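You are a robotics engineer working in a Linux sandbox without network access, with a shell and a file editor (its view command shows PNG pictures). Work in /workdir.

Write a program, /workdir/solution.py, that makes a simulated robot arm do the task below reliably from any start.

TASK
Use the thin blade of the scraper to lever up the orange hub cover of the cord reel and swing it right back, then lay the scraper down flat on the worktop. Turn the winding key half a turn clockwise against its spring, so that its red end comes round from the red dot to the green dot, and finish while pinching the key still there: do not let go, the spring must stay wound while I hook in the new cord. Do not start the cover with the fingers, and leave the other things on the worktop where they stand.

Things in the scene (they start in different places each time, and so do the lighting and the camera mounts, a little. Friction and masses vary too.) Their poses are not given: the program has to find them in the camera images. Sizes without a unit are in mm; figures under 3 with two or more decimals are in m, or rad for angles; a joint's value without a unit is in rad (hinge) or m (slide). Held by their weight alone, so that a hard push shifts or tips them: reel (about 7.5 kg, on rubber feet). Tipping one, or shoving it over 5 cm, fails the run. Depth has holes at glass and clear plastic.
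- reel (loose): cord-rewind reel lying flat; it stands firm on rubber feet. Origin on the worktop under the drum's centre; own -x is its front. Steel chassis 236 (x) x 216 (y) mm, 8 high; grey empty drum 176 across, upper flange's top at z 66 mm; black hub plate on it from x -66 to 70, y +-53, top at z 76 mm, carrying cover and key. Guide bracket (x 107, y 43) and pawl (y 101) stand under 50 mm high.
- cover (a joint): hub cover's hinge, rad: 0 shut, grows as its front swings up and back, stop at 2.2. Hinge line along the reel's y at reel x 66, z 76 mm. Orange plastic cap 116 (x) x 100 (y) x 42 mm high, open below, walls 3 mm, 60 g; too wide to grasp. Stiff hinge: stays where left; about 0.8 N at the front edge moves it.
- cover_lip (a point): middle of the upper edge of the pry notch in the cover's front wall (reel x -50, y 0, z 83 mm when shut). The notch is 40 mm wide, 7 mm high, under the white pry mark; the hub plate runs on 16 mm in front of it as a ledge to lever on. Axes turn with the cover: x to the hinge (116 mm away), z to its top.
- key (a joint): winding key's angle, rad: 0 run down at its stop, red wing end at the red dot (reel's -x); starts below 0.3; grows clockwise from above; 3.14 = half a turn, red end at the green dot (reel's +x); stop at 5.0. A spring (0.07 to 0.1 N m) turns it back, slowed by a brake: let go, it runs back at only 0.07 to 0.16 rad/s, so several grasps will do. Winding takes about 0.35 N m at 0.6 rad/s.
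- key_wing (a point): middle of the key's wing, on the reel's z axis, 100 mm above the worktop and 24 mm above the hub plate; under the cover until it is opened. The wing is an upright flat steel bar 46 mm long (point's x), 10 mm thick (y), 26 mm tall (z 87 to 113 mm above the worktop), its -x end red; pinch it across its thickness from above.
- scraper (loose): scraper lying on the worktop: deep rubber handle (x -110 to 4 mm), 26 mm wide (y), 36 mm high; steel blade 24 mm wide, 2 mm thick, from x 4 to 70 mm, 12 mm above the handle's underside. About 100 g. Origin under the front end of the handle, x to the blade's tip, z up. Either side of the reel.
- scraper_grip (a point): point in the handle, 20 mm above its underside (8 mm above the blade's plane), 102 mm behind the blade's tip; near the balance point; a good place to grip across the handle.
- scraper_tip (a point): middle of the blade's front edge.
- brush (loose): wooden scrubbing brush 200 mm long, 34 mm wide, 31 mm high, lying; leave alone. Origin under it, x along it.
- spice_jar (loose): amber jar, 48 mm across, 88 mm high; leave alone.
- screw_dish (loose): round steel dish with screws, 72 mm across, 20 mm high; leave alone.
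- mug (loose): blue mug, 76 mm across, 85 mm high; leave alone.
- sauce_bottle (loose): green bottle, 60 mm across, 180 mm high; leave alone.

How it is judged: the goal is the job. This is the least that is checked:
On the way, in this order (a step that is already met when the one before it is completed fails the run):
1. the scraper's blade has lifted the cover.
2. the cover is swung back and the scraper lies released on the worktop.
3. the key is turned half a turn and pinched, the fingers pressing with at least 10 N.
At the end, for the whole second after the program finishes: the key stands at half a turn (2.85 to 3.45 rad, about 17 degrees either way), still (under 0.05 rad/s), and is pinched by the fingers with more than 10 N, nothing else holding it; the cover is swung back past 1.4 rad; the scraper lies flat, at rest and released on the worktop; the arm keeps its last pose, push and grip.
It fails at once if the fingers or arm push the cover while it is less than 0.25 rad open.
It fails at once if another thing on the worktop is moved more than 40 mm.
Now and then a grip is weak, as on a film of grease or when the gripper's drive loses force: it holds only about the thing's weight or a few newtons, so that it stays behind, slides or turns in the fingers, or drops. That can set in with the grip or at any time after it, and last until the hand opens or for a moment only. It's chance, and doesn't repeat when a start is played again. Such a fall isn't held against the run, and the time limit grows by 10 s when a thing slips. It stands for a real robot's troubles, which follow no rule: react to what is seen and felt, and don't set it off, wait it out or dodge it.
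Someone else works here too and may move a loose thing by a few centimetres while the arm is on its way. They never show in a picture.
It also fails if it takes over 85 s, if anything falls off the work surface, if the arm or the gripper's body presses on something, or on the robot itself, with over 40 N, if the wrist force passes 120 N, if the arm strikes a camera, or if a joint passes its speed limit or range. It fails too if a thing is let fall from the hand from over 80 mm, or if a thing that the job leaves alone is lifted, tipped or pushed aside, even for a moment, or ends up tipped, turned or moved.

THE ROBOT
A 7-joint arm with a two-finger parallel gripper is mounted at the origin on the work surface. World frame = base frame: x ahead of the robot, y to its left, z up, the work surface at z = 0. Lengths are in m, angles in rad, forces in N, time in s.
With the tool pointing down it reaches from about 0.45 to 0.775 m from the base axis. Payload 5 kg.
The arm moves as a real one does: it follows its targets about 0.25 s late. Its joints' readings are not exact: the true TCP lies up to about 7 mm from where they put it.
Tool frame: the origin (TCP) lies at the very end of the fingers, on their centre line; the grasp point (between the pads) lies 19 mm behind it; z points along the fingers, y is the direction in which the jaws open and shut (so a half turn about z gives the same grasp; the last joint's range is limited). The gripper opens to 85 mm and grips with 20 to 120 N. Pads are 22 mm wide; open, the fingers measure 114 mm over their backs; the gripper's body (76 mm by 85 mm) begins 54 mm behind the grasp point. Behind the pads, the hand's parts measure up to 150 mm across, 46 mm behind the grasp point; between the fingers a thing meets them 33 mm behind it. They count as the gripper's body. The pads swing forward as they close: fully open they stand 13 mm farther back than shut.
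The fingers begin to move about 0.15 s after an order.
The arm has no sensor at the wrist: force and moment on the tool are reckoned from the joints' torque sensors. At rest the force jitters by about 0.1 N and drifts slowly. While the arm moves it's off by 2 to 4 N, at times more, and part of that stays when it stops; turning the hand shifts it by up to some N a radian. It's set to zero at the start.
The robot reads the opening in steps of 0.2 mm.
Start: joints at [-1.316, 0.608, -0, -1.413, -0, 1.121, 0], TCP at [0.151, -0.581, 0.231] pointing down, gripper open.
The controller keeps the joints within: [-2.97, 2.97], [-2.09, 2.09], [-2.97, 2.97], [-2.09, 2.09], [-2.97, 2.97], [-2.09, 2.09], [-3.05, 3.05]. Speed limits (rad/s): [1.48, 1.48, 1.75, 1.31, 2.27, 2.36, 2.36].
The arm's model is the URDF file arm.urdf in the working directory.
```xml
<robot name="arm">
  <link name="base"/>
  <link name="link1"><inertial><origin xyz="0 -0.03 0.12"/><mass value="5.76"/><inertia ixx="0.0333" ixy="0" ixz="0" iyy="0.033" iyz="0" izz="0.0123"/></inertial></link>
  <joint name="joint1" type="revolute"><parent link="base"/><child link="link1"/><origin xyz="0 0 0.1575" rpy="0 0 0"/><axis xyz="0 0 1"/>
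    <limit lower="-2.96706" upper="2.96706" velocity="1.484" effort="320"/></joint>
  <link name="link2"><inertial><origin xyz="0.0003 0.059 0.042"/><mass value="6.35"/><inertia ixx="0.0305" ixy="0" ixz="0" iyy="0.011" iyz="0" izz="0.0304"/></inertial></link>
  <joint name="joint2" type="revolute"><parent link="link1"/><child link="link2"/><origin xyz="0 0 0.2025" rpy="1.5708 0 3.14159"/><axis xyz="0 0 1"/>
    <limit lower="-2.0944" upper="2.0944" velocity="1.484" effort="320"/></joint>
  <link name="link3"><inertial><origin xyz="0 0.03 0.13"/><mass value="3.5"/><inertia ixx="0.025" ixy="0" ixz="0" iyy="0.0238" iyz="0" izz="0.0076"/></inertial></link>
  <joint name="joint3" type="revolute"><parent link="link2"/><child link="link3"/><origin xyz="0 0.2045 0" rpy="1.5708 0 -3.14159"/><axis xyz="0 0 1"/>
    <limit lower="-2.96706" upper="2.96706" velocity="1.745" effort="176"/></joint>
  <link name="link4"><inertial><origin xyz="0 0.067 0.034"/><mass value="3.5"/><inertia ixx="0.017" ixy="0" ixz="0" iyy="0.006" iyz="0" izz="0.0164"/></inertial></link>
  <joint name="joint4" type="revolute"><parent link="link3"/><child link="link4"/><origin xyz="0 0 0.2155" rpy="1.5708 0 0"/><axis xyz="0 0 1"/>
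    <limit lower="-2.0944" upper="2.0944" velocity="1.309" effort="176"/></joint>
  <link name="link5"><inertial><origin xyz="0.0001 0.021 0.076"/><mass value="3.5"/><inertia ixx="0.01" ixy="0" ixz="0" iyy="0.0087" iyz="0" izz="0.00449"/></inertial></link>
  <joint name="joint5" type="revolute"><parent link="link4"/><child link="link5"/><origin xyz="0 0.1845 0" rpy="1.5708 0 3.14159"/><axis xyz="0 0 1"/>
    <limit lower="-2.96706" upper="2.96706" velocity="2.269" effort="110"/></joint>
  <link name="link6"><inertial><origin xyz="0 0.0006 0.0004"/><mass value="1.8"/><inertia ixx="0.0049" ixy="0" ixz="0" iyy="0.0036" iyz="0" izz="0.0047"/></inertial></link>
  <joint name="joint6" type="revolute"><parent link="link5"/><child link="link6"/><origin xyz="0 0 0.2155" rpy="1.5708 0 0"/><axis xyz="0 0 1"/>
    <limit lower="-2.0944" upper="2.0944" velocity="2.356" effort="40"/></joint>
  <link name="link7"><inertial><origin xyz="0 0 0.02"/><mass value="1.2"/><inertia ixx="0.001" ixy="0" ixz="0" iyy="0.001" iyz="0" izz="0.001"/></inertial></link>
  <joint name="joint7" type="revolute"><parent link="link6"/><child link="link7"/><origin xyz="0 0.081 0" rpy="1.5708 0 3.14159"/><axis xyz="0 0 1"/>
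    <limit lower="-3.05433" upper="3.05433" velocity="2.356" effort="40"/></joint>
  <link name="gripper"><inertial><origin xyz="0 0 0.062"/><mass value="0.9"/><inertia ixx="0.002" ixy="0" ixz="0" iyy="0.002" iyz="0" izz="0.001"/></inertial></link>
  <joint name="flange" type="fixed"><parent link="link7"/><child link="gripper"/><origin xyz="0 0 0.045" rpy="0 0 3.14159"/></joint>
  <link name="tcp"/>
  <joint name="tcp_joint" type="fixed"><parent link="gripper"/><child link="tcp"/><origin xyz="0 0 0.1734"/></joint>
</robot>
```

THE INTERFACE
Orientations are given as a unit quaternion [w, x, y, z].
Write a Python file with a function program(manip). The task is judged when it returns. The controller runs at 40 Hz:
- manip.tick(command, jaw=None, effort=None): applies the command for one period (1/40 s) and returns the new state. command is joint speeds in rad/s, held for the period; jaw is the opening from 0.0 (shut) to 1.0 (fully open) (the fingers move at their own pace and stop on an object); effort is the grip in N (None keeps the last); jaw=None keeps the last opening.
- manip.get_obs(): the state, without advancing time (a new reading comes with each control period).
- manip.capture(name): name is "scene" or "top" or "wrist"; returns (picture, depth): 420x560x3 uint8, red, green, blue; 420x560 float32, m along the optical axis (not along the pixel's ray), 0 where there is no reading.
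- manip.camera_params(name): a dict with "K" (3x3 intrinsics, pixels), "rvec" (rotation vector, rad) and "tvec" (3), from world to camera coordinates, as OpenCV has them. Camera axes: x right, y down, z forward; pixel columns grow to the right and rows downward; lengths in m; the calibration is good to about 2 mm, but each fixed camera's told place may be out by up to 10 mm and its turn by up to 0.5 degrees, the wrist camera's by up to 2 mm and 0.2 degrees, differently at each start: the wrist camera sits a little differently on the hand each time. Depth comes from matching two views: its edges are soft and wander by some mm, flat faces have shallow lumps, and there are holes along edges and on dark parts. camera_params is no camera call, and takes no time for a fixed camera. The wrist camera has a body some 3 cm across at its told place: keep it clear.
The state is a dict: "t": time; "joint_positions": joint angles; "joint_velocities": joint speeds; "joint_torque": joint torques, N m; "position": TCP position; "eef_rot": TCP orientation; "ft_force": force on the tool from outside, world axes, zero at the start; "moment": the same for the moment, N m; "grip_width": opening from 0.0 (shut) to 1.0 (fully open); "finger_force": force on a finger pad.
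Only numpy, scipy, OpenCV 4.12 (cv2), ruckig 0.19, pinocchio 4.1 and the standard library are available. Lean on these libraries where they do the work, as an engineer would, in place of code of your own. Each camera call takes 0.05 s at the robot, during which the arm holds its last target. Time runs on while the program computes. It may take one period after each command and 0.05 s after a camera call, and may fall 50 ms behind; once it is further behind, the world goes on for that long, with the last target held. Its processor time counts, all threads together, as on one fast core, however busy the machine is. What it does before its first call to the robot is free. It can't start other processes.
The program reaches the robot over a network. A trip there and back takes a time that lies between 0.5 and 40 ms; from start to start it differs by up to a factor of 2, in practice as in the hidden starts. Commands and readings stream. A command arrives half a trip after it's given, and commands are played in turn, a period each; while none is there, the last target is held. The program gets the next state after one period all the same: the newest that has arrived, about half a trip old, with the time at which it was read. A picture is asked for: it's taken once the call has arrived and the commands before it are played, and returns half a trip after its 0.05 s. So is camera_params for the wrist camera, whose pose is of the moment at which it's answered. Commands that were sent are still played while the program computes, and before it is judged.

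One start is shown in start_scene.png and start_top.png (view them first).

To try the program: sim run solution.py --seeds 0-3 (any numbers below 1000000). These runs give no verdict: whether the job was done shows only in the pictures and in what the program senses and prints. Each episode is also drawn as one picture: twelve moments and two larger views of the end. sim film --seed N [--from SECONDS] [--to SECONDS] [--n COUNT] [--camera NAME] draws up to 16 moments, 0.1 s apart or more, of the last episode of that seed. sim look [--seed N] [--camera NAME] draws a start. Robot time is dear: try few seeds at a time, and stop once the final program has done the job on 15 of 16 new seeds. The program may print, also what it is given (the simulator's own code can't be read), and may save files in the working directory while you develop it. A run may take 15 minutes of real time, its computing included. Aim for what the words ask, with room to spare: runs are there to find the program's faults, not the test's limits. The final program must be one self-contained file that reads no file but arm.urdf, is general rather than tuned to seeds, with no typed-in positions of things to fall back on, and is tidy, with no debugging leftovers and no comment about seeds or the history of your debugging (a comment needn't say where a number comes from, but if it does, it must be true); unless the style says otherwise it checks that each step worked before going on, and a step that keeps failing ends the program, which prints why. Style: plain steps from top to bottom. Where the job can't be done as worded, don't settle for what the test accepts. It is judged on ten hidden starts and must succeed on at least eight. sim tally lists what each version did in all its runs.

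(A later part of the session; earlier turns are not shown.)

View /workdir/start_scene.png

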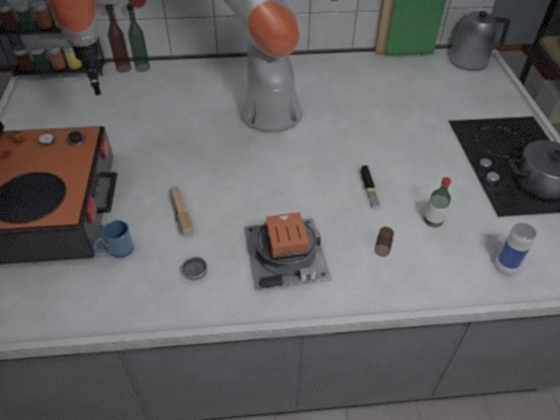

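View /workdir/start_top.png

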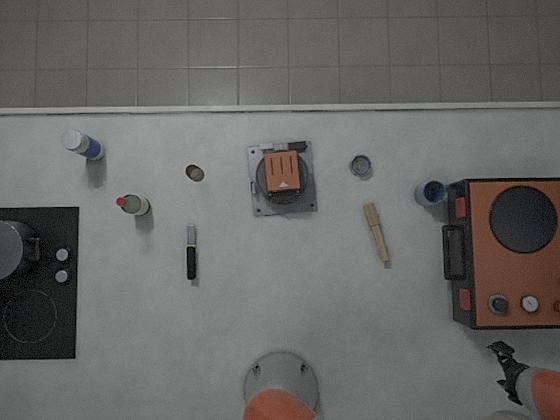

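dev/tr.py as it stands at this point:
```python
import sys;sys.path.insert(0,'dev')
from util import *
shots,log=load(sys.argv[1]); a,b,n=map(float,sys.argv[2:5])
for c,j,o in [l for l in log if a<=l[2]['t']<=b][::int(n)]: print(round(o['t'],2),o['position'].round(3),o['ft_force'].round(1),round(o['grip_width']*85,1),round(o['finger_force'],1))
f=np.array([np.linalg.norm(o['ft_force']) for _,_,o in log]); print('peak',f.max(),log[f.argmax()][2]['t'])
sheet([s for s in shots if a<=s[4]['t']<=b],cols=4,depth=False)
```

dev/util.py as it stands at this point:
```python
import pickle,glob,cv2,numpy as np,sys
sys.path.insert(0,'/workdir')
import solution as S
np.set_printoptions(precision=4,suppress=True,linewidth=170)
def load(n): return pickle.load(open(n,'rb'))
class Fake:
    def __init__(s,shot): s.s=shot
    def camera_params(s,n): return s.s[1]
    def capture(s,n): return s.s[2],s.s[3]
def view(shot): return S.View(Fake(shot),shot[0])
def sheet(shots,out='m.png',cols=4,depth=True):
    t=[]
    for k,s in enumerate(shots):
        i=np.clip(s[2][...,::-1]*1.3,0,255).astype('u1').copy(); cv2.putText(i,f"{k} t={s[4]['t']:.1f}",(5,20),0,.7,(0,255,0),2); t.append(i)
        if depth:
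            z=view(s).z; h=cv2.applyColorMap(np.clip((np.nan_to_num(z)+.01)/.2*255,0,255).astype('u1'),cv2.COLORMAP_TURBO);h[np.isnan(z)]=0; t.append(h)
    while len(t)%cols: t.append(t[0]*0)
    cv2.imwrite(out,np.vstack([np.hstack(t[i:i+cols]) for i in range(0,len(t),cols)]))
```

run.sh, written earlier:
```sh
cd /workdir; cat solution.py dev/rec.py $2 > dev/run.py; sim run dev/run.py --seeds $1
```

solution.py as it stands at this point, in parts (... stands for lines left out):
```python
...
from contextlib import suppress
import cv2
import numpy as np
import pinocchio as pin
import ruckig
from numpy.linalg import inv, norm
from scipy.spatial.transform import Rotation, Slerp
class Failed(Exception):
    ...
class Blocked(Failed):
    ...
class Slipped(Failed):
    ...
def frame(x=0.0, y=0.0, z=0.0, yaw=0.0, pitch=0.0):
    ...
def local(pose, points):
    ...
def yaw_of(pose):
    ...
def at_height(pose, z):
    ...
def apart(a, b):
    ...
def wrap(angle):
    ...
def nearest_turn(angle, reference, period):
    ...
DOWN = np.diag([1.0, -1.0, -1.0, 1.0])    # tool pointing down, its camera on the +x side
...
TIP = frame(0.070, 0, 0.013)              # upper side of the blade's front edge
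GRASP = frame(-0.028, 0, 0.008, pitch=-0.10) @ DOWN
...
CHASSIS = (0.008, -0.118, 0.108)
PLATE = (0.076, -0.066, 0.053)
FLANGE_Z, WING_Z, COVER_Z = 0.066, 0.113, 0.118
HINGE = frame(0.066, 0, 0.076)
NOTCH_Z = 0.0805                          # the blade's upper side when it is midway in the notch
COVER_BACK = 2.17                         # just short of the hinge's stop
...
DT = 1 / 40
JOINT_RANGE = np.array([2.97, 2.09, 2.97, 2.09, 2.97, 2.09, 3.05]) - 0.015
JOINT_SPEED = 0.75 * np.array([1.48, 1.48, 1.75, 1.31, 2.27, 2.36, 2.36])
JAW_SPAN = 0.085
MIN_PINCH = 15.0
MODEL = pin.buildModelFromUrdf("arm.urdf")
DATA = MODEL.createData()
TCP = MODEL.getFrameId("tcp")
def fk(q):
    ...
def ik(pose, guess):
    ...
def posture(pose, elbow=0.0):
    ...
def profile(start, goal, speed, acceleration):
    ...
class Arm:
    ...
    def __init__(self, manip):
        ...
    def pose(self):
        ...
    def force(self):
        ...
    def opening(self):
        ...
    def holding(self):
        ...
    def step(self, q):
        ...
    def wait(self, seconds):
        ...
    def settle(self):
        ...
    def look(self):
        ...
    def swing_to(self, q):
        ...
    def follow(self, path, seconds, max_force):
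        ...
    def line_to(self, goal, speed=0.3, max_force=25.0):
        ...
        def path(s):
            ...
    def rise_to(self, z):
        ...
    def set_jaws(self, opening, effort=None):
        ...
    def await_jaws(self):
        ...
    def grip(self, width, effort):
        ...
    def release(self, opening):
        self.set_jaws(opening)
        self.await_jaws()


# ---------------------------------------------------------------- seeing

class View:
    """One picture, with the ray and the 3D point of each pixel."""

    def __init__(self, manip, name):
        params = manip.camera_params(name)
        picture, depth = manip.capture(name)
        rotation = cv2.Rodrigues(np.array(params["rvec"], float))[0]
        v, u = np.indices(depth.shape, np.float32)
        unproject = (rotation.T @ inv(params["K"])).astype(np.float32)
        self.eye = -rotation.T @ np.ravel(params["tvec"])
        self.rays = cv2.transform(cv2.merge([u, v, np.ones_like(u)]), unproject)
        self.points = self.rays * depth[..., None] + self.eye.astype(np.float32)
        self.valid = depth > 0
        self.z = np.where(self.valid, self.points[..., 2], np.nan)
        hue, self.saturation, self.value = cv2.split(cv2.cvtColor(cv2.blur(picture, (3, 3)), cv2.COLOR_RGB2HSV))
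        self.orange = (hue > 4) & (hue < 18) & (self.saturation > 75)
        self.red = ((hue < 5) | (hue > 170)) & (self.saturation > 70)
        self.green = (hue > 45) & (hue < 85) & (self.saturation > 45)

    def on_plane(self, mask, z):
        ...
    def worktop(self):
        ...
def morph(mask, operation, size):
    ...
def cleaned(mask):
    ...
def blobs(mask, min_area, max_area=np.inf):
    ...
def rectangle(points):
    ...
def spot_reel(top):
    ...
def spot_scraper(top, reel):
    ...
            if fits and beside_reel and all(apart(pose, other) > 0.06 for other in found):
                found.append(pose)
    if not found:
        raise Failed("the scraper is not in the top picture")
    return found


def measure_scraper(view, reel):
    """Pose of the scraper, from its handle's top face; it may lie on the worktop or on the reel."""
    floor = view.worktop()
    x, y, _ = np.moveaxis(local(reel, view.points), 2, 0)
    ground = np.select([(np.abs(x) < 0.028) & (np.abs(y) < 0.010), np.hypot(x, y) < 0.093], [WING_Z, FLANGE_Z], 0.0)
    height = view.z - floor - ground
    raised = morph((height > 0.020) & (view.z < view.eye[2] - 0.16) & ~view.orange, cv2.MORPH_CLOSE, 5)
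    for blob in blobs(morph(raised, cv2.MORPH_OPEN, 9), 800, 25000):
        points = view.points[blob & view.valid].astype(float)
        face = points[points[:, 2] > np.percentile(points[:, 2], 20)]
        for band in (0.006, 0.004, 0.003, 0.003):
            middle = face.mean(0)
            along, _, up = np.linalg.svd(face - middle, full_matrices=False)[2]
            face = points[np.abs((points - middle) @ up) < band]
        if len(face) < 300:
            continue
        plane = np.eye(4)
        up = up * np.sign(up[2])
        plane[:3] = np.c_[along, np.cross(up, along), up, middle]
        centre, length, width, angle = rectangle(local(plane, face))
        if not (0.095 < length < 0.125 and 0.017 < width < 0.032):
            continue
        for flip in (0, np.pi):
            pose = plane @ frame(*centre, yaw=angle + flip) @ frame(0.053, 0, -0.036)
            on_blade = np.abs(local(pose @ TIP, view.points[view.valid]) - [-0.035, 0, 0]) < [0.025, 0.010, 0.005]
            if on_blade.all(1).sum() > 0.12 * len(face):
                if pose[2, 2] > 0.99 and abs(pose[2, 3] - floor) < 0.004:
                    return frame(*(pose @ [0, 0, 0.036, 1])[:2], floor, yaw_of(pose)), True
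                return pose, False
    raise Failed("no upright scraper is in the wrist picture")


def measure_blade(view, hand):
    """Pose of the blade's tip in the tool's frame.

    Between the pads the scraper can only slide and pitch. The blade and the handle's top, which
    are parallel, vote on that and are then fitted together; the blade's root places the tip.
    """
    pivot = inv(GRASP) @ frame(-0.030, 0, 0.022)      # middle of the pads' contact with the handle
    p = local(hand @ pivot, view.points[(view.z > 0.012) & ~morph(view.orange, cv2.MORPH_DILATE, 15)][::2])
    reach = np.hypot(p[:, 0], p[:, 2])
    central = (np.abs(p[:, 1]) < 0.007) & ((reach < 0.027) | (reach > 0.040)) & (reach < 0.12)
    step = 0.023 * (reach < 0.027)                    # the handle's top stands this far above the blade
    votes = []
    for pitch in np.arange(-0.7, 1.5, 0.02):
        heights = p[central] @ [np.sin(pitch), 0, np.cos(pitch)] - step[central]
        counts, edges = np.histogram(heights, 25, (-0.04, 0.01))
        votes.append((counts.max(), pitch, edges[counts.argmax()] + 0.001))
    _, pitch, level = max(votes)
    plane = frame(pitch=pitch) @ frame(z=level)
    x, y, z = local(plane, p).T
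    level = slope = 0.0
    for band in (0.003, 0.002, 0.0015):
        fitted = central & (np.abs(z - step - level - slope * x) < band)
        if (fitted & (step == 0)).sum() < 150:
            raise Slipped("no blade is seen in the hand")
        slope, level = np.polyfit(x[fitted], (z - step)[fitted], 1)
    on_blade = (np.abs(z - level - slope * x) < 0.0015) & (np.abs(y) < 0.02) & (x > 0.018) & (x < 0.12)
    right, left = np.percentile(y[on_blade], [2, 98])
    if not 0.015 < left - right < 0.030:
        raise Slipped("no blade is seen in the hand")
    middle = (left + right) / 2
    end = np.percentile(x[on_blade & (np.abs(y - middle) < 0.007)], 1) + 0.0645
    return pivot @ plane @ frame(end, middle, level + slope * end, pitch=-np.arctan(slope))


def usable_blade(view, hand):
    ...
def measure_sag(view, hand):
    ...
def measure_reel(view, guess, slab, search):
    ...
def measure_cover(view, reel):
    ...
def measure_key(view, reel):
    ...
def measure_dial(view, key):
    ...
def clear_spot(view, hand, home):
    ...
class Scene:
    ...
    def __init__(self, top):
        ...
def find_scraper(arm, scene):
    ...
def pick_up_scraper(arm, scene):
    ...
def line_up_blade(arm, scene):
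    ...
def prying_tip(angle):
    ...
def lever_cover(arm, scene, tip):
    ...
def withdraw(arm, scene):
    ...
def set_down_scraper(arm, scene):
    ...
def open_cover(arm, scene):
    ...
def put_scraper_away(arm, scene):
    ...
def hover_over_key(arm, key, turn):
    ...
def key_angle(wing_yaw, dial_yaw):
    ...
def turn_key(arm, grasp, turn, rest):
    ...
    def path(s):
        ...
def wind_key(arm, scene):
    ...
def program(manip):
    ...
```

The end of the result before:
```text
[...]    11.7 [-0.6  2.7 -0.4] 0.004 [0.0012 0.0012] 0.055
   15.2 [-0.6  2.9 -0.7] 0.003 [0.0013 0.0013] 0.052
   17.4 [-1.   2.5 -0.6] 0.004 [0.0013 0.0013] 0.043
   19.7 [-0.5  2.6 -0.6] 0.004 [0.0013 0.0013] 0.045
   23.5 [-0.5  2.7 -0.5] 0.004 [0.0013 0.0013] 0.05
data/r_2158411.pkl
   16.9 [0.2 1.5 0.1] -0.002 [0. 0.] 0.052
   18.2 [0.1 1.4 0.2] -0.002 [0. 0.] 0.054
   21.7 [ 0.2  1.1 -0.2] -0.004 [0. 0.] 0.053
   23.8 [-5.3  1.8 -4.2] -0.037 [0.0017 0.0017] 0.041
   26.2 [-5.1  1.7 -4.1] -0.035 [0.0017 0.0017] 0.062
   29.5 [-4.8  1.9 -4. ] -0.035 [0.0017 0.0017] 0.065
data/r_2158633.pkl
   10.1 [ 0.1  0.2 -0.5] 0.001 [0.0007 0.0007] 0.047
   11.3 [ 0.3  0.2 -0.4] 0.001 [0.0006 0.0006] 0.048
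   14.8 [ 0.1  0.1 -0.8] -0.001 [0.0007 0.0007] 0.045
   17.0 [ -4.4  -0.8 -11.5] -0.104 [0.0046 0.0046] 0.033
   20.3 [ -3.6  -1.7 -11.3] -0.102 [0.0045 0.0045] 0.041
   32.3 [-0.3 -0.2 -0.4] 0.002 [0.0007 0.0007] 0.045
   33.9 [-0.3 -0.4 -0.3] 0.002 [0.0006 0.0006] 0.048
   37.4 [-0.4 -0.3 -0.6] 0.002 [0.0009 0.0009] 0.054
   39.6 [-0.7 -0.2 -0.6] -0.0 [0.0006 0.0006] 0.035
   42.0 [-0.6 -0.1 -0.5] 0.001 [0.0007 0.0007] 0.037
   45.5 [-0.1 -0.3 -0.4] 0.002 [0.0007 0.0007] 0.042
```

```bash
cd /workdir; bash dev/run.sh 12-19
```

```text
seed 12: ran (54.84 s, 0.28 s of it while the program computed)
  peaks (forces smoothed over 0.04 s; joint_speed as a share of its limit): {'wrist_N': 17.25, 'joint_speed': 0.75}
  printed:
    opening the cover: the grip gave way: 13 N, 25.6 mm open
    the cover is back at 2.16 rad
    the scraper lies flat on the worktop
    the key is held at 3.10 rad with 60 N
    saved data/r_2161606.pkl t 53.4583
seed 13: ran (41.2 s, 0.28 s of it while the program computed)
  peaks (forces smoothed over 0.04 s; joint_speed as a share of its limit): {'wrist_N': 15.9, 'joint_speed': 0.75}; upsets: ['scraper was moved 32 mm at 2.6 s']
  printed:
    the cover is back at 2.13 rad
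    the scraper lies flat on the worktop
    the key is held at 3.11 rad with 60 N
    saved data/r_2161362.pkl t 39.8417
seed 14: ran (38.5 s, 0.27 s of it while the program computed)
  peaks (forces smoothed over 0.04 s; joint_speed as a share of its limit): {'wrist_N': 12.11, 'joint_speed': 0.69}
  printed:
    the cover is back at 2.13 rad
    the scraper lies flat on the worktop
    the key is held at 3.11 rad with 61 N
    saved data/r_2161375.pkl t 37.2
seed 15: ran (39.54 s, 0.05 s of it while the program computed)
  peaks (forces smoothed over 0.04 s; joint_speed as a share of its limit): {'wrist_N': 17.28, 'joint_speed': 0.75}
  printed:
    the cover is back at 2.13 rad
    the scraper lies flat on the worktop
    the key is held at 3.09 rad with 60 N
    saved data/r_2161376.pkl t 38.2417
seed 16: ran (41.63 s, 0.1 s of it while the program computed)
  peaks (forces smoothed over 0.04 s; joint_speed as a share of its limit): {'wrist_N': 14.02, 'joint_speed': 0.75}; upsets: ['scraper was moved 20 mm at 2.7 s']
  printed:
    the cover is back at 2.15 rad
    the scraper lies flat on the worktop
    the key is held at 3.12 rad with 60 N
    saved data/r_2161938.pkl t 40.325
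seed 17: ran (39.97 s, 0.21 s of it while the program computed)
  peaks (forces smoothed over 0.04 s; joint_speed as a share of its limit): {'wrist_N': 23.36, 'joint_speed': 0.75}
  printed:
    the cover is back at 2.10 rad
    the scraper lies flat on the worktop
    the key is held at 3.10 rad with 60 N
    saved data/r_2161918.pkl t 38.6083
seed 18: ran (52.69 s, 0.31 s of it while the program computed)
  peaks (forces smoothed over 0.04 s; joint_speed as a share of its limit): {'wrist_N': 11.11, 'joint_speed': 0.75}; upsets: ['scraper was moved 35 mm at 1.9 s']
  printed:
    the cover is back at 2.13 rad
    the scraper lies flat on the worktop
    the key is held at 3.14 rad with 60 N
    saved data/r_2162109.pkl t 51.3333
seed 19: ran (39.83 s, 0.05 s of it while the program computed)
  peaks (forces smoothed over 0.04 s; joint_speed as a share of its limit): {'wrist_N': 13.25, 'joint_speed': 0.74}
  printed:
    the cover is back at 2.14 rad
    the scraper lies flat on the worktop
    the key is held at 3.13 rad with 60 N
    saved data/r_2162160.pkl t 38.525
seed 12 drawn, picture: /workdir/pics/film_14_12.png
seed 13 drawn, picture: /workdir/pics/film_14_13.png
seed 14 drawn, picture: /workdir/pics/film_14_14.png
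seed 15 drawn, picture: /workdir/pics/film_14_15.png
seed 16 drawn, picture: /workdir/pics/film_14_16.png
seed 17 drawn, picture: /workdir/pics/film_14_17.png
seed 18 drawn, picture: /workdir/pics/film_14_18.png
seed 19 drawn, picture: /workdir/pics/film_14_19.png
8 run
```

```bash
cd /workdir; python dev/tr.py data/r_2161606.pkl 6 21 8; python - <<'E'
import sys;sys.path.insert(0,'dev')
from util import *
shots,log=load('data/r_2162109.pkl'); sheet(shots[:10],cols=6)
top=view(shots[0]); r=S.spot_reel(top); print(r[:3,3],[p[:3,3] for p in S.spot_scraper(top,r)])
for s in shots[1:]:
    try: m=S.measure_scraper(view(s),r); m=m[0][:3,3],m[1]
    except S.Failed as e: m=e
    print(round(s[4]['t'],1),s[4]['position'],m)
E
```

View /workdir/m.png

```text
6.01 [0.513 0.365 0.054] [-0.8  0.3  0.8] 55.1 0.0
6.21 [0.513 0.365 0.036] [-0.8 -0.1  0.3] 55.1 0.0
6.41 [0.513 0.365 0.02 ] [ 0.4 -1.1 -0.5] 55.1 0.0
6.61 [0.513 0.365 0.012] [ 0.1 -1.4 -0.2] 55.1 0.0
6.81 [0.513 0.365 0.011] [ 0.2 -1.6  0.8] 55.1 0.0
7.01 [0.513 0.365 0.01 ] [ 0.4 -1.3  0.7] 52.6 0.0
7.21 [0.513 0.365 0.01 ] [-4.7 -4.  13.9] 24.5 78.0
7.41 [0.513 0.365 0.01 ] [-1.6 -2.4  9.8] 24.4 78.2
7.61 [0.513 0.365 0.014] [ 0.4 -1.1 -2.1] 24.4 78.3
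7.81 [0.513 0.365 0.041] [-0.8 -0.6 -2.4] 24.4 78.3
8.01 [0.514 0.366 0.088] [-0.4 -1.   0.2] 24.4 78.3
8.21 [0.514 0.366 0.124] [-0.3 -0.3 -0.9] 24.4 78.3
8.41 [0.513 0.364 0.136] [-1.   0.4 -1.5] 24.4 78.3
8.61 [0.512 0.344 0.14 ] [-1.3  2.6 -1.7] 24.4 78.3
8.81 [0.509 0.298 0.141] [-1.2  1.  -0.9] 24.4 78.3
9.01 [0.505 0.242 0.142] [-1.   0.3 -0.5] 24.4 78.3
9.21 [0.501 0.182 0.144] [-0.5 -1.  -0.1] 24.4 78.3
9.41 [0.496 0.131 0.144] [-1.6 -2.  -1.1] 24.4 78.3
9.61 [0.493 0.107 0.145] [-0.9 -1.5 -0.8] 24.4 78.3
9.81 [0.492 0.1   0.145] [-1.4 -0.8 -0.6] 24.4 78.3
10.01 [0.492 0.098 0.145] [-1.6 -0.6 -0.7] 24.2 78.5
10.21 [0.492 0.098 0.145] [-1.1 -0.6 -0.9] 24.2 78.5
10.41 [0.491 0.098 0.145] [-1.  -0.6 -1. ] 24.2 78.5
10.61 [0.49  0.098 0.145] [-1.  -0.6 -1.5] 24.2 78.5
10.81 [0.49  0.098 0.155] [-1.4 -1.4 -1.7] 24.2 78.5
11.01 [0.49  0.098 0.176] [-2.3 -1.9 -0.7] 24.2 78.5
11.21 [0.49  0.099 0.186] [-2.  -3.  -1.9] 24.2 78.5
11.41 [0.492 0.115 0.186] [-2.2 -4.  -0.1] 24.2 78.5
11.61 [0.496 0.157 0.179] [-1.2 -0.4 -0.2] 24.2 78.5
11.81 [0.502 0.211 0.169] [-0.8 -0.2  0.2] 24.2 78.5
12.01 [0.507 0.269 0.158] [ 0.4 -0.9 -1.3] 24.2 78.5
12.21 [0.511 0.323 0.148] [-1.2 -0.6 -2.1] 24.2 78.5
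12.41 [0.513 0.353 0.142] [-2.1  0.6 -1.8] 24.2 78.5
12.61 [0.513 0.362 0.14 ] [-1.7 -0.1 -1.4] 24.2 78.5
12.81 [0.513 0.365 0.14 ] [-2.   0.2 -1.5] 24.2 78.5
13.06 [0.513 0.365 0.14 ] [-2.   0.3 -1.5] 24.2 78.5
13.26 [0.513 0.365 0.137] [-2.4  0.9 -0. ] 24.2 78.5
13.46 [0.513 0.365 0.119] [-2.3  0.9 -0.5] 24.2 78.5
13.66 [0.514 0.366 0.086] [-1.6 -0.2  0.1] 24.2 78.5
13.86 [0.513 0.365 0.053] [-1.2  0.2 -1. ] 24.2 78.5
14.06 [0.513 0.365 0.036] [-1.1 -0.2 -0.2] 24.2 78.5
14.26 [0.513 0.365 0.031] [-1.1 -0.1  0.3] 24.2 78.5
14.46 [0.513 0.365 0.026] [-1.1 -0.4  0.5] 24.2 78.5
14.66 [0.513 0.365 0.022] [-1.  -0.1  0.1] 24.2 78.5
14.86 [0.513 0.365 0.02 ] [-0.9 -0.3  0.3] 24.2 78.5
15.06 [0.513 0.365 0.019] [-0.9 -0.4  0.3] 24.2 78.5
15.26 [0.513 0.365 0.019] [-1.  -0.5  1.4] 48.6 0.0
15.46 [0.513 0.365 0.019] [-0.9 -0.5  1.3] 55.1 0.0
15.66 [0.513 0.365 0.019] [-0.9 -0.5  1.2] 55.1 0.0
15.86 [0.513 0.365 0.025] [-1.7 -0.8 -1.7] 55.1 0.0
16.06 [0.513 0.365 0.055] [-2.  -0.6 -1.4] 55.1 0.0
16.26 [0.514 0.366 0.107] [-0.5 -0.7  0.1] 55.1 0.0
16.46 [0.514 0.366 0.159] [-1.3  0.5  0.7] 55.1 0.0
16.66 [0.514 0.366 0.189] [-1.2  0.3  1.3] 55.1 0.0
16.86 [0.513 0.365 0.197] [-0.9 -0.2  1. ] 55.1 0.0
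17.06 [0.513 0.365 0.199] [-0.7 -0.3  0.5] 55.1 0.0
17.31 [0.513 0.365 0.2  ] [-0.9 -0.3  0.3] 55.1 0.0
17.51 [0.512 0.366 0.192] [-0.9 -0.5  2. ] 55.1 0.0
17.71 [0.509 0.367 0.161] [-1.1 -1.4  1.2] 55.1 0.0
17.91 [0.505 0.369 0.127] [-2.2 -0.6 -1. ] 55.1 0.0
18.11 [0.503 0.369 0.114] [-2.2 -0.   0.3] 55.1 0.0
18.31 [0.503 0.369 0.111] [-2.2  0.5  0.5] 55.1 0.0
18.57 [0.503 0.369 0.11 ] [-2.2  0.   0.8] 55.1 0.0
18.77 [0.503 0.369 0.107] [-1.8  0.2  2. ] 55.1 0.0
18.97 [0.508 0.368 0.088] [-0.8  0.1  2.1] 55.1 0.0
19.17 [0.513 0.366 0.069] [-0.7  1.   0.2] 55.1 0.0
19.37 [0.514 0.366 0.06 ] [-0.7  1.6  1.6] 55.1 0.0
19.57 [0.515 0.366 0.048] [-1.3  0.9  1.3] 55.1 0.0
19.77 [0.515 0.366 0.029] [-0.1  0.1  0.5] 55.1 0.0
19.97 [0.515 0.366 0.016] [-0.9  0.6  0.1] 55.1 0.0
20.17 [0.515 0.366 0.011] [-1.   0.6  0.6] 55.1 0.0
20.37 [0.515 0.366 0.01 ] [-0.5  0.8  0.8] 55.1 0.0
20.57 [0.515 0.366 0.01 ] [-0.5  1.   0.7] 41.9 0.0
20.77 [0.515 0.366 0.01 ] [-2.6 -0.1  9.5] 24.4 78.5
20.97 [0.515 0.366 0.011] [-0.7  0.9 -1.3] 24.4 78.4
peak 17.946467592757415 49.5333
[0.6611 0.0345 0.    ] [array([ 0.5473, -0.3109,  0.    ]), array([0.6221, 0.3193, 0.    ])]
2.5 [ 0.5192 -0.3128  0.2001] (array([ 0.5815, -0.2995,  0.0047]), True)
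3.9 [ 0.5415 -0.3017  0.1129] (array([ 0.5809, -0.2988,  0.0046]), True)
9.4 [0.5126 0.0883 0.145 ] no upright scraper is in the wrist picture
10.7 [0.5069 0.0889 0.0975] no upright scraper is in the wrist picture
14.7 [0.5431 0.0765 0.1137] no upright scraper is in the wrist picture
16.9 [0.6283 0.048  0.1835] no upright scraper is in the wrist picture
19.2 [0.7128 0.0197 0.1463] no upright scraper is in the wrist picture
22.7 [ 0.5531 -0.3007  0.14  ] no upright scraper is in the wrist picture
26.9 [ 0.5531 -0.3009  0.1998] no upright scraper is in the wrist picture
29.2 [ 0.565 -0.112  0.25 ] (array([ 0.5826, -0.3012,  0.0035]), False)
29.3 [ 0.565 -0.112  0.25 ] (array([ 0.5816, -0.3006,  0.0032]), False)
31.8 [ 0.5409 -0.2851  0.11  ] (array([ 0.5808, -0.296 ,  0.0042]), True)
35.9 [ 0.5529 -0.2984  0.2197] no upright scraper is in the wrist picture
40.5 [ 0.5529 -0.2984  0.1998] (array([ 0.5813, -0.2941,  0.0048]), True)
43.0 [0.6589 0.0381 0.182 ] no upright scraper is in the wrist picture
51.0 [0.6597 0.0358 0.0946] no upright scraper is in the wrist picture
```

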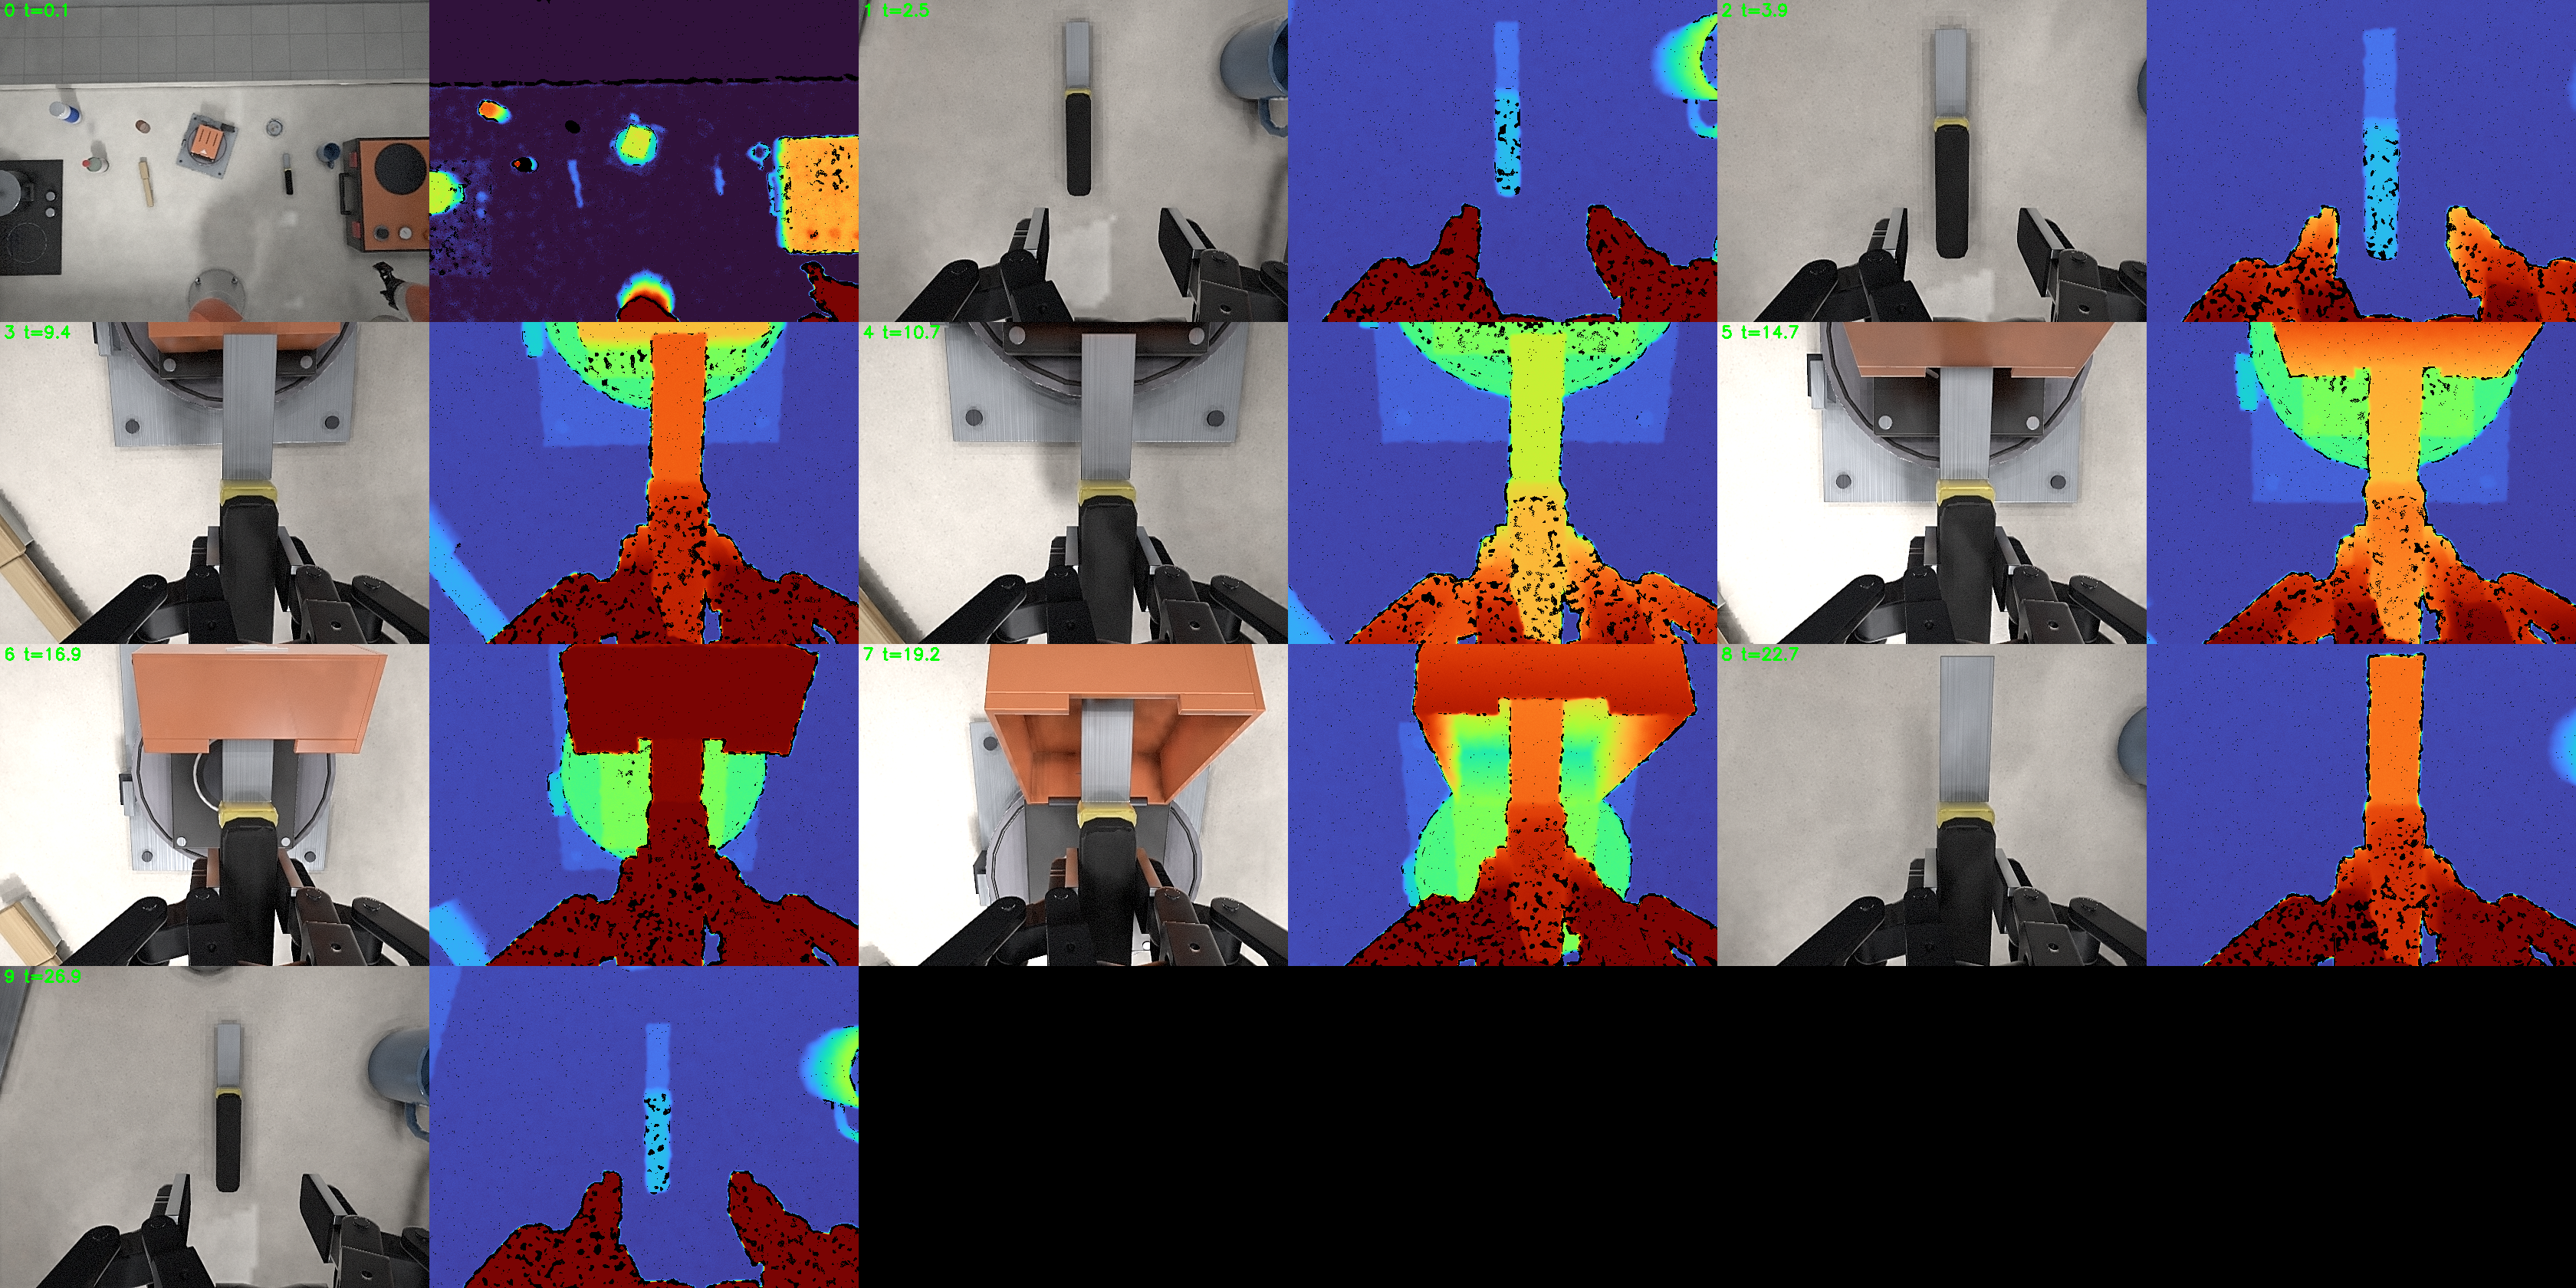

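```bash
cd /workdir; python - <<'E'
s=open('solution.py').read()
def rep(a,b):
    global s
    assert s.count(a)==1,a
    s=s.replace(a,b)
def between(a,b,new):
    global s
    i=s.index(a); j=s.index(b,i); s=s[:i]+new+s[j:]
rep('''class View:
''','''def patched(depth):
    """The depth picture with its small holes filled from the nearest reading."""
    distance, nearest = cv2.distanceTransformWithLabels(
        (depth == 0).astype(np.uint8), cv2.DIST_L2, 3, labelType=cv2.DIST_LABEL_PIXEL)
    return np.where(distance < 8, depth[depth > 0][nearest - 1], np.float32(0))


class View:
''')
rep("        picture, depth = manip.capture(name)\n","        picture, depth = manip.capture(name)\n        depth = patched(depth)\n")
between("def measure_scraper","def measure_blade",'''def measure_scraper(view, reel):
    """The scraper's pose, from its handle's top, and whether it lies flat on the worktop.

    It may also lie on the reel or lean against it.
    """
    floor = view.worktop()
    x, y, _ = np.moveaxis(local(reel, view.points), 2, 0)
    ground = np.select([(np.abs(x) < 0.028) & (np.abs(y) < 0.010), np.hypot(x, y) < 0.093], [WING_Z, FLANGE_Z], 0.0)
    raised = (view.z > floor + ground + 0.020) & (view.z < view.eye[2] - 0.16) & ~view.orange
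    for blob in blobs(morph(raised, cv2.MORPH_OPEN, 9), 800, 25000):
        points = face = view.points[blob].astype(float)
        centre, _, _, angle = rectangle(points)
        along, across, z = local(frame(*centre, yaw=angle), points).T
        fitted = np.abs(along) < 0.04
        for band in (0.003, 0.002, 0.002):            # a line along the ridge, dropping what lies below it
            slope, level = np.polyfit(along[fitted], z[fitted], 1)
            fitted = (np.abs(along) < 0.045) & (z > level + slope * along - band)
        plane = frame(*centre, level, angle, -np.arctan(slope))
        face = local(plane, points)
        face = face[np.abs(face[:, 2]) < 0.006]
        if len(face) < 500:
            continue
        centre, length, width, angle = rectangle(face)
        if not (0.095 < length < 0.125 and 0.016 < width < 0.032):
            continue
        for flip in (0, np.pi):
            pose = plane @ frame(*centre, yaw=angle + flip) @ frame(0.0545, 0, -0.036)
            near_blade = np.abs(local(pose @ TIP, view.points[::2, ::2]) - [-0.035, 0, 0]) < [0.025, 0.010, 0.006]
            if near_blade.all(2).sum() > 0.03 * len(face):
                if abs(slope) < 0.06 and abs(level - floor - 0.036) < 0.005:
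                    return frame(*(pose @ [0, 0, 0.036, 1])[:2], floor, yaw_of(pose)), True
                return pose, False
    raise Failed("no upright scraper is in the wrist picture")


''')
rep("points = face = view.points","points = view.points"); rep("along, across, z = local","along, _, z = local")
open('solution.py','w').write(s)
E
cat > dev/reg.py <<'E'
import sys;sys.path.insert(0,'dev')
from util import *
import time
def T(f,*a):
    try: return f(*a)
    except S.Failed as e: return str(e)
def sh(r): return np.r_[r[:3,3]*1000,np.degrees(S.yaw_of(r))].round(1) if isinstance(r,np.ndarray) else [sh(x) for x in r] if isinstance(r,(list,tuple)) else r
for f in sys.argv[1:]:
    shots,log=load(f); top=view(shots[0]); r=S.spot_reel(top); print(f,sh(r),sh(S.spot_scraper(top,r)));key=None
    for s in shots[1:]:
        v=view(s);H=S.fk(s[4]['joint_positions']);w=s[4]['grip_width']*85;t=round(s[4]['t'],1); d=S.apart(H,r)
        if w>53: print('  ',t,'scr',sh(T(S.measure_scraper,v,r)))
        elif w>40:
            key=S.measure_key(v,r); print('  ',t,'key',sh(key),round(np.degrees(S.measure_dial(v,key)),1))
        elif w>15:
            b=T(S.measure_blade,v,H); b=b if isinstance(b,str) else sh(S.inv(S.inv(S.GRASP)@S.TIP)@b)[:3]
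            x=S.local(r,H[:3,3])
            if x[0]<-.14 and abs(x[1])<.06:
                m=T(S.measure_reel,v,r,*((S.CHASSIS,.065) if H[2,3]>.12 else (S.PLATE,.008)))
                if H[2,3]>.12 and not isinstance(m,str): r=m
                print('  ',t,'reel',sh(m),b)
            elif d<.2: print('  ',t,'cover',round(S.measure_cover(v,r),2),b)
E
python dev/reg.py data/r_*
```

```text
data/r_2152640.pkl [660.7  72.1   0.   22.5] [array([506.2, 298.5,   0. ,  -5. ]), array([ 505.8, -332.7,    0. ,    2.9])]
   3.5 scr [array([513.4, 299.1,   3. ,  -3.9]), True]
   4.9 scr [array([512.5, 300.4,   2.8,  -2.7]), True]
   10.8 cover 0.05 [ 0.1  3.1 -0.9]
   12.6 reel [664.6  71.3   3.1  21.1] [ 0.2  3.1 -0.8]
   16.6 cover 0.4 [ 0.   3.  -1.1]
   19.0 cover 1.19 [-0.1  2.9 -0.9]
   21.5 cover 2.02 [ 0.   3.1 -0.8]
   22.9 cover 2.18 [ 0.5  2.9 -1. ]
   29.4 scr [array([512.5, 299.9,   3.1,  -1.9]), True]
   31.2 key [665.   71.4 115.9  20.4] 20.4
data/r_2158311.pkl [625.4  -1.6   0.  -26.6] [array([ 470.2, -291. ,    0. ,  -16.8])]
   2.5 scr [array([ 485.9, -290.9,    2.4,  -15.8]), True]
   3.9 scr [array([ 484.5, -291. ,    2.2,  -16.2]), True]
   9.4 reel [639.    6.8   2.2 -20.9] [ 0.2  0.4 -0.4]
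   11.1 reel [638.9   7.4   1.9 -20.9] [ 0.1  0.4 -0.3]
   14.6 cover 0.34 [ 0.1  0.5 -0.6]
   16.8 cover 1.2 [-0.4  0.3 -0.4]
   19.1 cover 2.13 [ 0.1  0.3 -0.4]
   27.5 scr [array([ 466.5, -284.3,    2.4,  -15.3]), True]
   30.1 key [639.3   5.8 115.3 -20.6] -21.6
data/r_2158317.pkl [693.5 -39.    0.  -18.1] [array([500.7, 355.9,   0. ,  15. ])]
   3.6 scr [array([501.8, 365.1,   1.7,  15.8]), True]
   5.0 scr [array([501. , 365.5,   1.6,  16.9]), True]
   10.4 reel [698.8 -30.5   1.7 -14.9] [-0.5  2.9 -0.5]
   11.7 reel [698.3 -31.3   1.6 -15.2] [-0.6  2.7 -0.4]
   15.2 cover 0.35 [-0.6  2.8 -0.7]
   17.4 cover 1.21 [-1.   2.4 -0.5]
   19.7 cover 2.14 [-0.5  2.6 -0.5]
   28.5 scr [array([482.1, 363. ,   1.7,  18.2]), True]
   31.6 key [697.1 -37.4 114.9 -14.5] -16.0
data/r_2158411.pkl [646.3  67.8   0.  -12.8] [array([539.3, 357.3,   0. , -18. ])]
   3.6 scr [array([540.7, 356.1,   1.7, -16.9]), True]
   4.9 scr [array([540.8, 356.8,   2.1, -17. ]), True]
   10.5 scr [array([540.5, 357.4,   1.7, -17.8]), True]
   11.8 scr [array([541. , 358.1,   2.1, -17. ]), True]
   16.9 reel [649.7  70.5   1.9 -14.2] [0.2 1.5 0.1]
   18.2 reel [649.1  70.2   2.5 -13.9] [0.2 1.4 0.2]
   21.7 cover 0.35 [ 0.2  1.1 -0.2]
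   23.8 cover 1.14 [-5.2  1.9 -4.2]
   26.2 cover 2.09 [-5.   1.7 -4.1]
   34.8 scr [array([519.9, 367.1,   1.6, -16.3]), True]
   38.2 key [645.5  67.9 115.3 -14.3] -14.2
data/r_2158633.pkl [700.4  56.5   0.  -13.8] [array([550.7, 365.2,   0. , -22.9])]
   3.6 scr [array([524.5, 335.9,   3.5, -22.9]), True]
   5.0 scr [array([524.4, 336.1,   3.3, -22.3]), True]
   10.1 reel [691.9  56.3   3.6 -10.4] [ 0.   0.2 -0.5]
   11.3 reel [691.3  56.    3.7 -10.7] [ 0.3  0.1 -0.4]
   14.8 cover 0.35 [ 0.1  0.1 -0.8]
   17.0 cover 1.12 [ -4.4  -0.8 -11.5]
   25.5 scr [array([503.9, 346.2,   3.4, -21.5]), True]
   26.9 scr [array([504. , 346. ,   3.3, -22. ]), True]
   32.3 reel [691.3  56.    3.7 -10.7] [-0.4 -0.3 -0.4]
   33.9 reel [691.3  56.5   3.7 -10.1] [-0.3 -0.4 -0.3]
   37.4 cover nan [-0.4 -0.3 -0.6]
   39.6 cover 1.21 [-0.7  0.  -0.6]
   42.0 cover 2.14 [-0.4 -0.2 -0.5]
   50.3 scr [array([486. , 352.5,   3.3, -21.4]), True]
   53.8 key [688.9  55.8 116.6 -10.4] -11.8
data/r_2161362.pkl [700.4  56.5   0.  -13.8] [array([550.7, 365.2,   0. , -22.9])]
   3.6 scr [array([524.5, 335.9,   3.5, -22.9]), True]
   5.0 scr [array([523.7, 336. ,   3.3, -23.2]), True]
   10.1 reel [692.   56.3   3.6 -10.4] [-0.4  0.6 -0.5]
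   11.4 reel [691.3  56.1   3.7 -10.4] [-0.2  0.5 -0.4]
   15.4 cover 0.35 [-0.5  0.3 -0.8]
   17.7 cover 1.2 [-0.6  0.1 -0.6]
   20.1 cover 2.13 [-0.3  0.6 -0.5]
   27.8 scr [array([524.6, 335.4,   3.4, -22.7]), True]
   31.3 key [689.   56.  116.6 -10.2] -11.3
data/r_2161375.pkl [685.8 -10.7   0.   15.1] [array([ 518.8, -309.8,    0. ,   10.3])]
   2.5 scr [array([ 526.4, -315.1,    4.7,   11.6]), True]
   3.9 scr [array([ 524.6, -315.7,    4.3,   11.6]), True]
   9.1 reel [689.  -12.4   4.6  17.1] [-0.3  1.  -0.6]
   10.3 reel [688.2 -12.6   4.1  17.1] [-0.1  1.1 -0.4]
   14.3 cover 0.35 [-1.3 -1.1 -0.9]
   17.0 cover 1.21 [-2.  -0.9 -0.7]
   19.4 cover 2.13 [-1.7 -1.1 -0.6]
   27.1 scr [array([ 525.1, -316.7,    4.7,    7.4]), True]
   28.9 key [689.9 -12.8 117.1  17.8] 17.2
data/r_2161376.pkl [679.2  43.9   0.  -18.3] [array([ 514.5, -343.6,    0. ,   -6.3])]
   2.4 scr [array([ 521.4, -343.8,    4. ,   -6.7]), True]
   3.8 scr [array([ 521.4, -343.1,    3.9,   -6.6]), True]
   9.5 reel [681.1  54.1   3.7 -20. ] [ 0.3  3.5 -0.2]
   10.7 reel [680.3  53.7   3.4 -20.3] [ 0.6  3.6 -0.2]
   14.7 cover 0.34 [ 0.1  3.5 -0.6]
   16.9 cover 1.2 [-0.1  3.3 -0.4]
   19.2 cover 2.13 [-0.1  3.2 -0.3]
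   27.2 scr [array([ 521.5, -339.6,    4. ,   -5.6]), True]
   29.7 key [676.3  48.8 117.  -19.4] -20.1
data/r_2161606.pkl [646.3  67.8   0.  -12.8] [array([539.3, 357.3,   0. , -18. ])]
   3.6 scr [array([541.3, 355.3,   1.6, -17.8]), True]
   5.0 scr [array([540.4, 356.8,   2.1, -17.1]), True]
   17.2 scr [array([542. , 357. ,   1.6, -17. ]), True]
   18.5 scr [array([542.3, 357.3,   2.1, -17. ]), True]
   23.6 reel [649.2  70.5   1.9 -14.2] [0.6 1.5 0.1]
   24.9 reel [649.1  70.6   2.5 -13.6] [0.5 1.3 0.1]
   28.9 cover 0.34 [ 0.4  1.2 -0.2]
   31.1 cover 1.06 [ -7.8   1.9 -15. ]
   34.0 cover 2.15 [ -7.6   2.  -14.5]
   41.6 scr [array([536.5, 359.9,   1.6, -15.8]), True]
   45.0 key [645.   67.8 115.2 -15.1] -14.6
data/r_2161918.pkl [677.7 -40.1   0.   -2. ] [array([ 472.9, -322.1,    0. ,    5.8])]
   2.5 scr [array([ 494.3, -327.1,    3.1,    6.1]), True]
   3.8 scr [array([ 493.8, -327.9,    3.3,    5.9]), True]
   9.1 reel [692.3 -40.6   3.5  -6. ] [-0.6  1.1  0.3]
   10.8 reel [692.  -40.5   3.7  -5.7] [-0.5  1.2  0.4]
   14.8 cover 0.35 [2.4 1.2 0. ]
   17.5 cover 1.19 [2.2 1.2 0.1]
   19.8 cover 2.1 [-0.8  1.4  0.2]
   27.7 scr [array([ 493.7, -325.8,    3.1,    6.8]), True]
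   30.1 key [687.1 -42.3 117.   -7. ] -5.6
data/r_2161938.pkl [658.9 -19.5   0.   -2.8] [array([464.5, 336.3,   0. ,  16.4])]
   3.6 scr [array([491.6, 348.6,   5.4,  16.7]), True]
   5.0 scr [array([490.7, 349.6,   4.9,  17.5]), True]
   10.3 reel [670.5  -2.1   5.2  -6.6] [-0.3  1.5 -1.1]
   12.0 reel [670.   -1.5   4.4  -6.3] [-0.4  1.3 -1. ]
   16.0 cover 0.34 [-0.6  1.3 -1.4]
   18.2 cover 1.17 [-3.7 -0.9 -5.2]
   21.0 cover 2.15 [-3.5 -1.7 -5. ]
   28.9 scr [array([488.3, 351.7,   5.4,  18.2]), True]
   32.0 key [669.8  -5.3 118.4  -5.2] -7.0
data/r_2162109.pkl [659.5  35.2   0.  -17.9] [array([ 547.3, -310.9,    0. ,    3.3]), array([622.1, 319.3,   0. ,  16.4])]
   2.5 scr [array([ 582.4, -297.6,    4.7,    3.9]), True]
   3.9 scr [array([ 581.9, -299.1,    4.6,    3.8]), True]
   9.4 reel [658.9  38.3   4.4 -18.5] [ 0.3  0.3 -0.2]
   10.7 reel [658.   38.4   4.  -18.2] [-0.2  0.5 -0.1]
   14.7 cover 0.35 [-0.2  0.7 -0.6]
   16.9 cover 1.2 [-0.4  0.6 -0.4]
   19.2 cover 2.13 [-0.3  0.6 -0.2]
   26.9 scr [array([ 582. , -297. ,    4.8,    4.5]), True]
   29.2 scr [array([ 581.8, -297.1,    4.4,    3.1]), True]
   29.3 scr [array([ 582.6, -295.7,    4.4,    3.6]), True]
   31.8 scr [array([ 582. , -296.6,    4.2,    4.9]), True]
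   40.5 scr [array([ 582.1, -294.1,    4.8,    6.6]), True]
   43.0 key [657.9  36.4 117.4 -18. ] -18.1
data/r_2162160.pkl [669.4  70.1   0.  -14.3] [array([ 505. , -293.6,    0. ,    2.3])]
   2.5 scr [array([ 498.6, -303.1,    0.7,    2.7]), True]
   3.9 scr [array([ 500. , -304. ,    1.2,    2.5]), True]
   9.5 reel [660.6  68.5   1.1 -19.5] [0.3 2.1 0.6]
   10.8 reel [660.   67.7   1.7 -20. ] [0.3 2.2 0.8]
   14.8 cover 0.35 [0.1 2.1 0.4]
   17.0 cover 1.17 [-1.4  2.2 -2.2]
   19.8 cover 2.13 [-1.2  2.4 -2.2]
   27.8 scr [array([ 497.9, -302.1,    0.7,    3.1]), True]
   30.2 key [658.2  64.2 114.5 -18.1] -20.2
```

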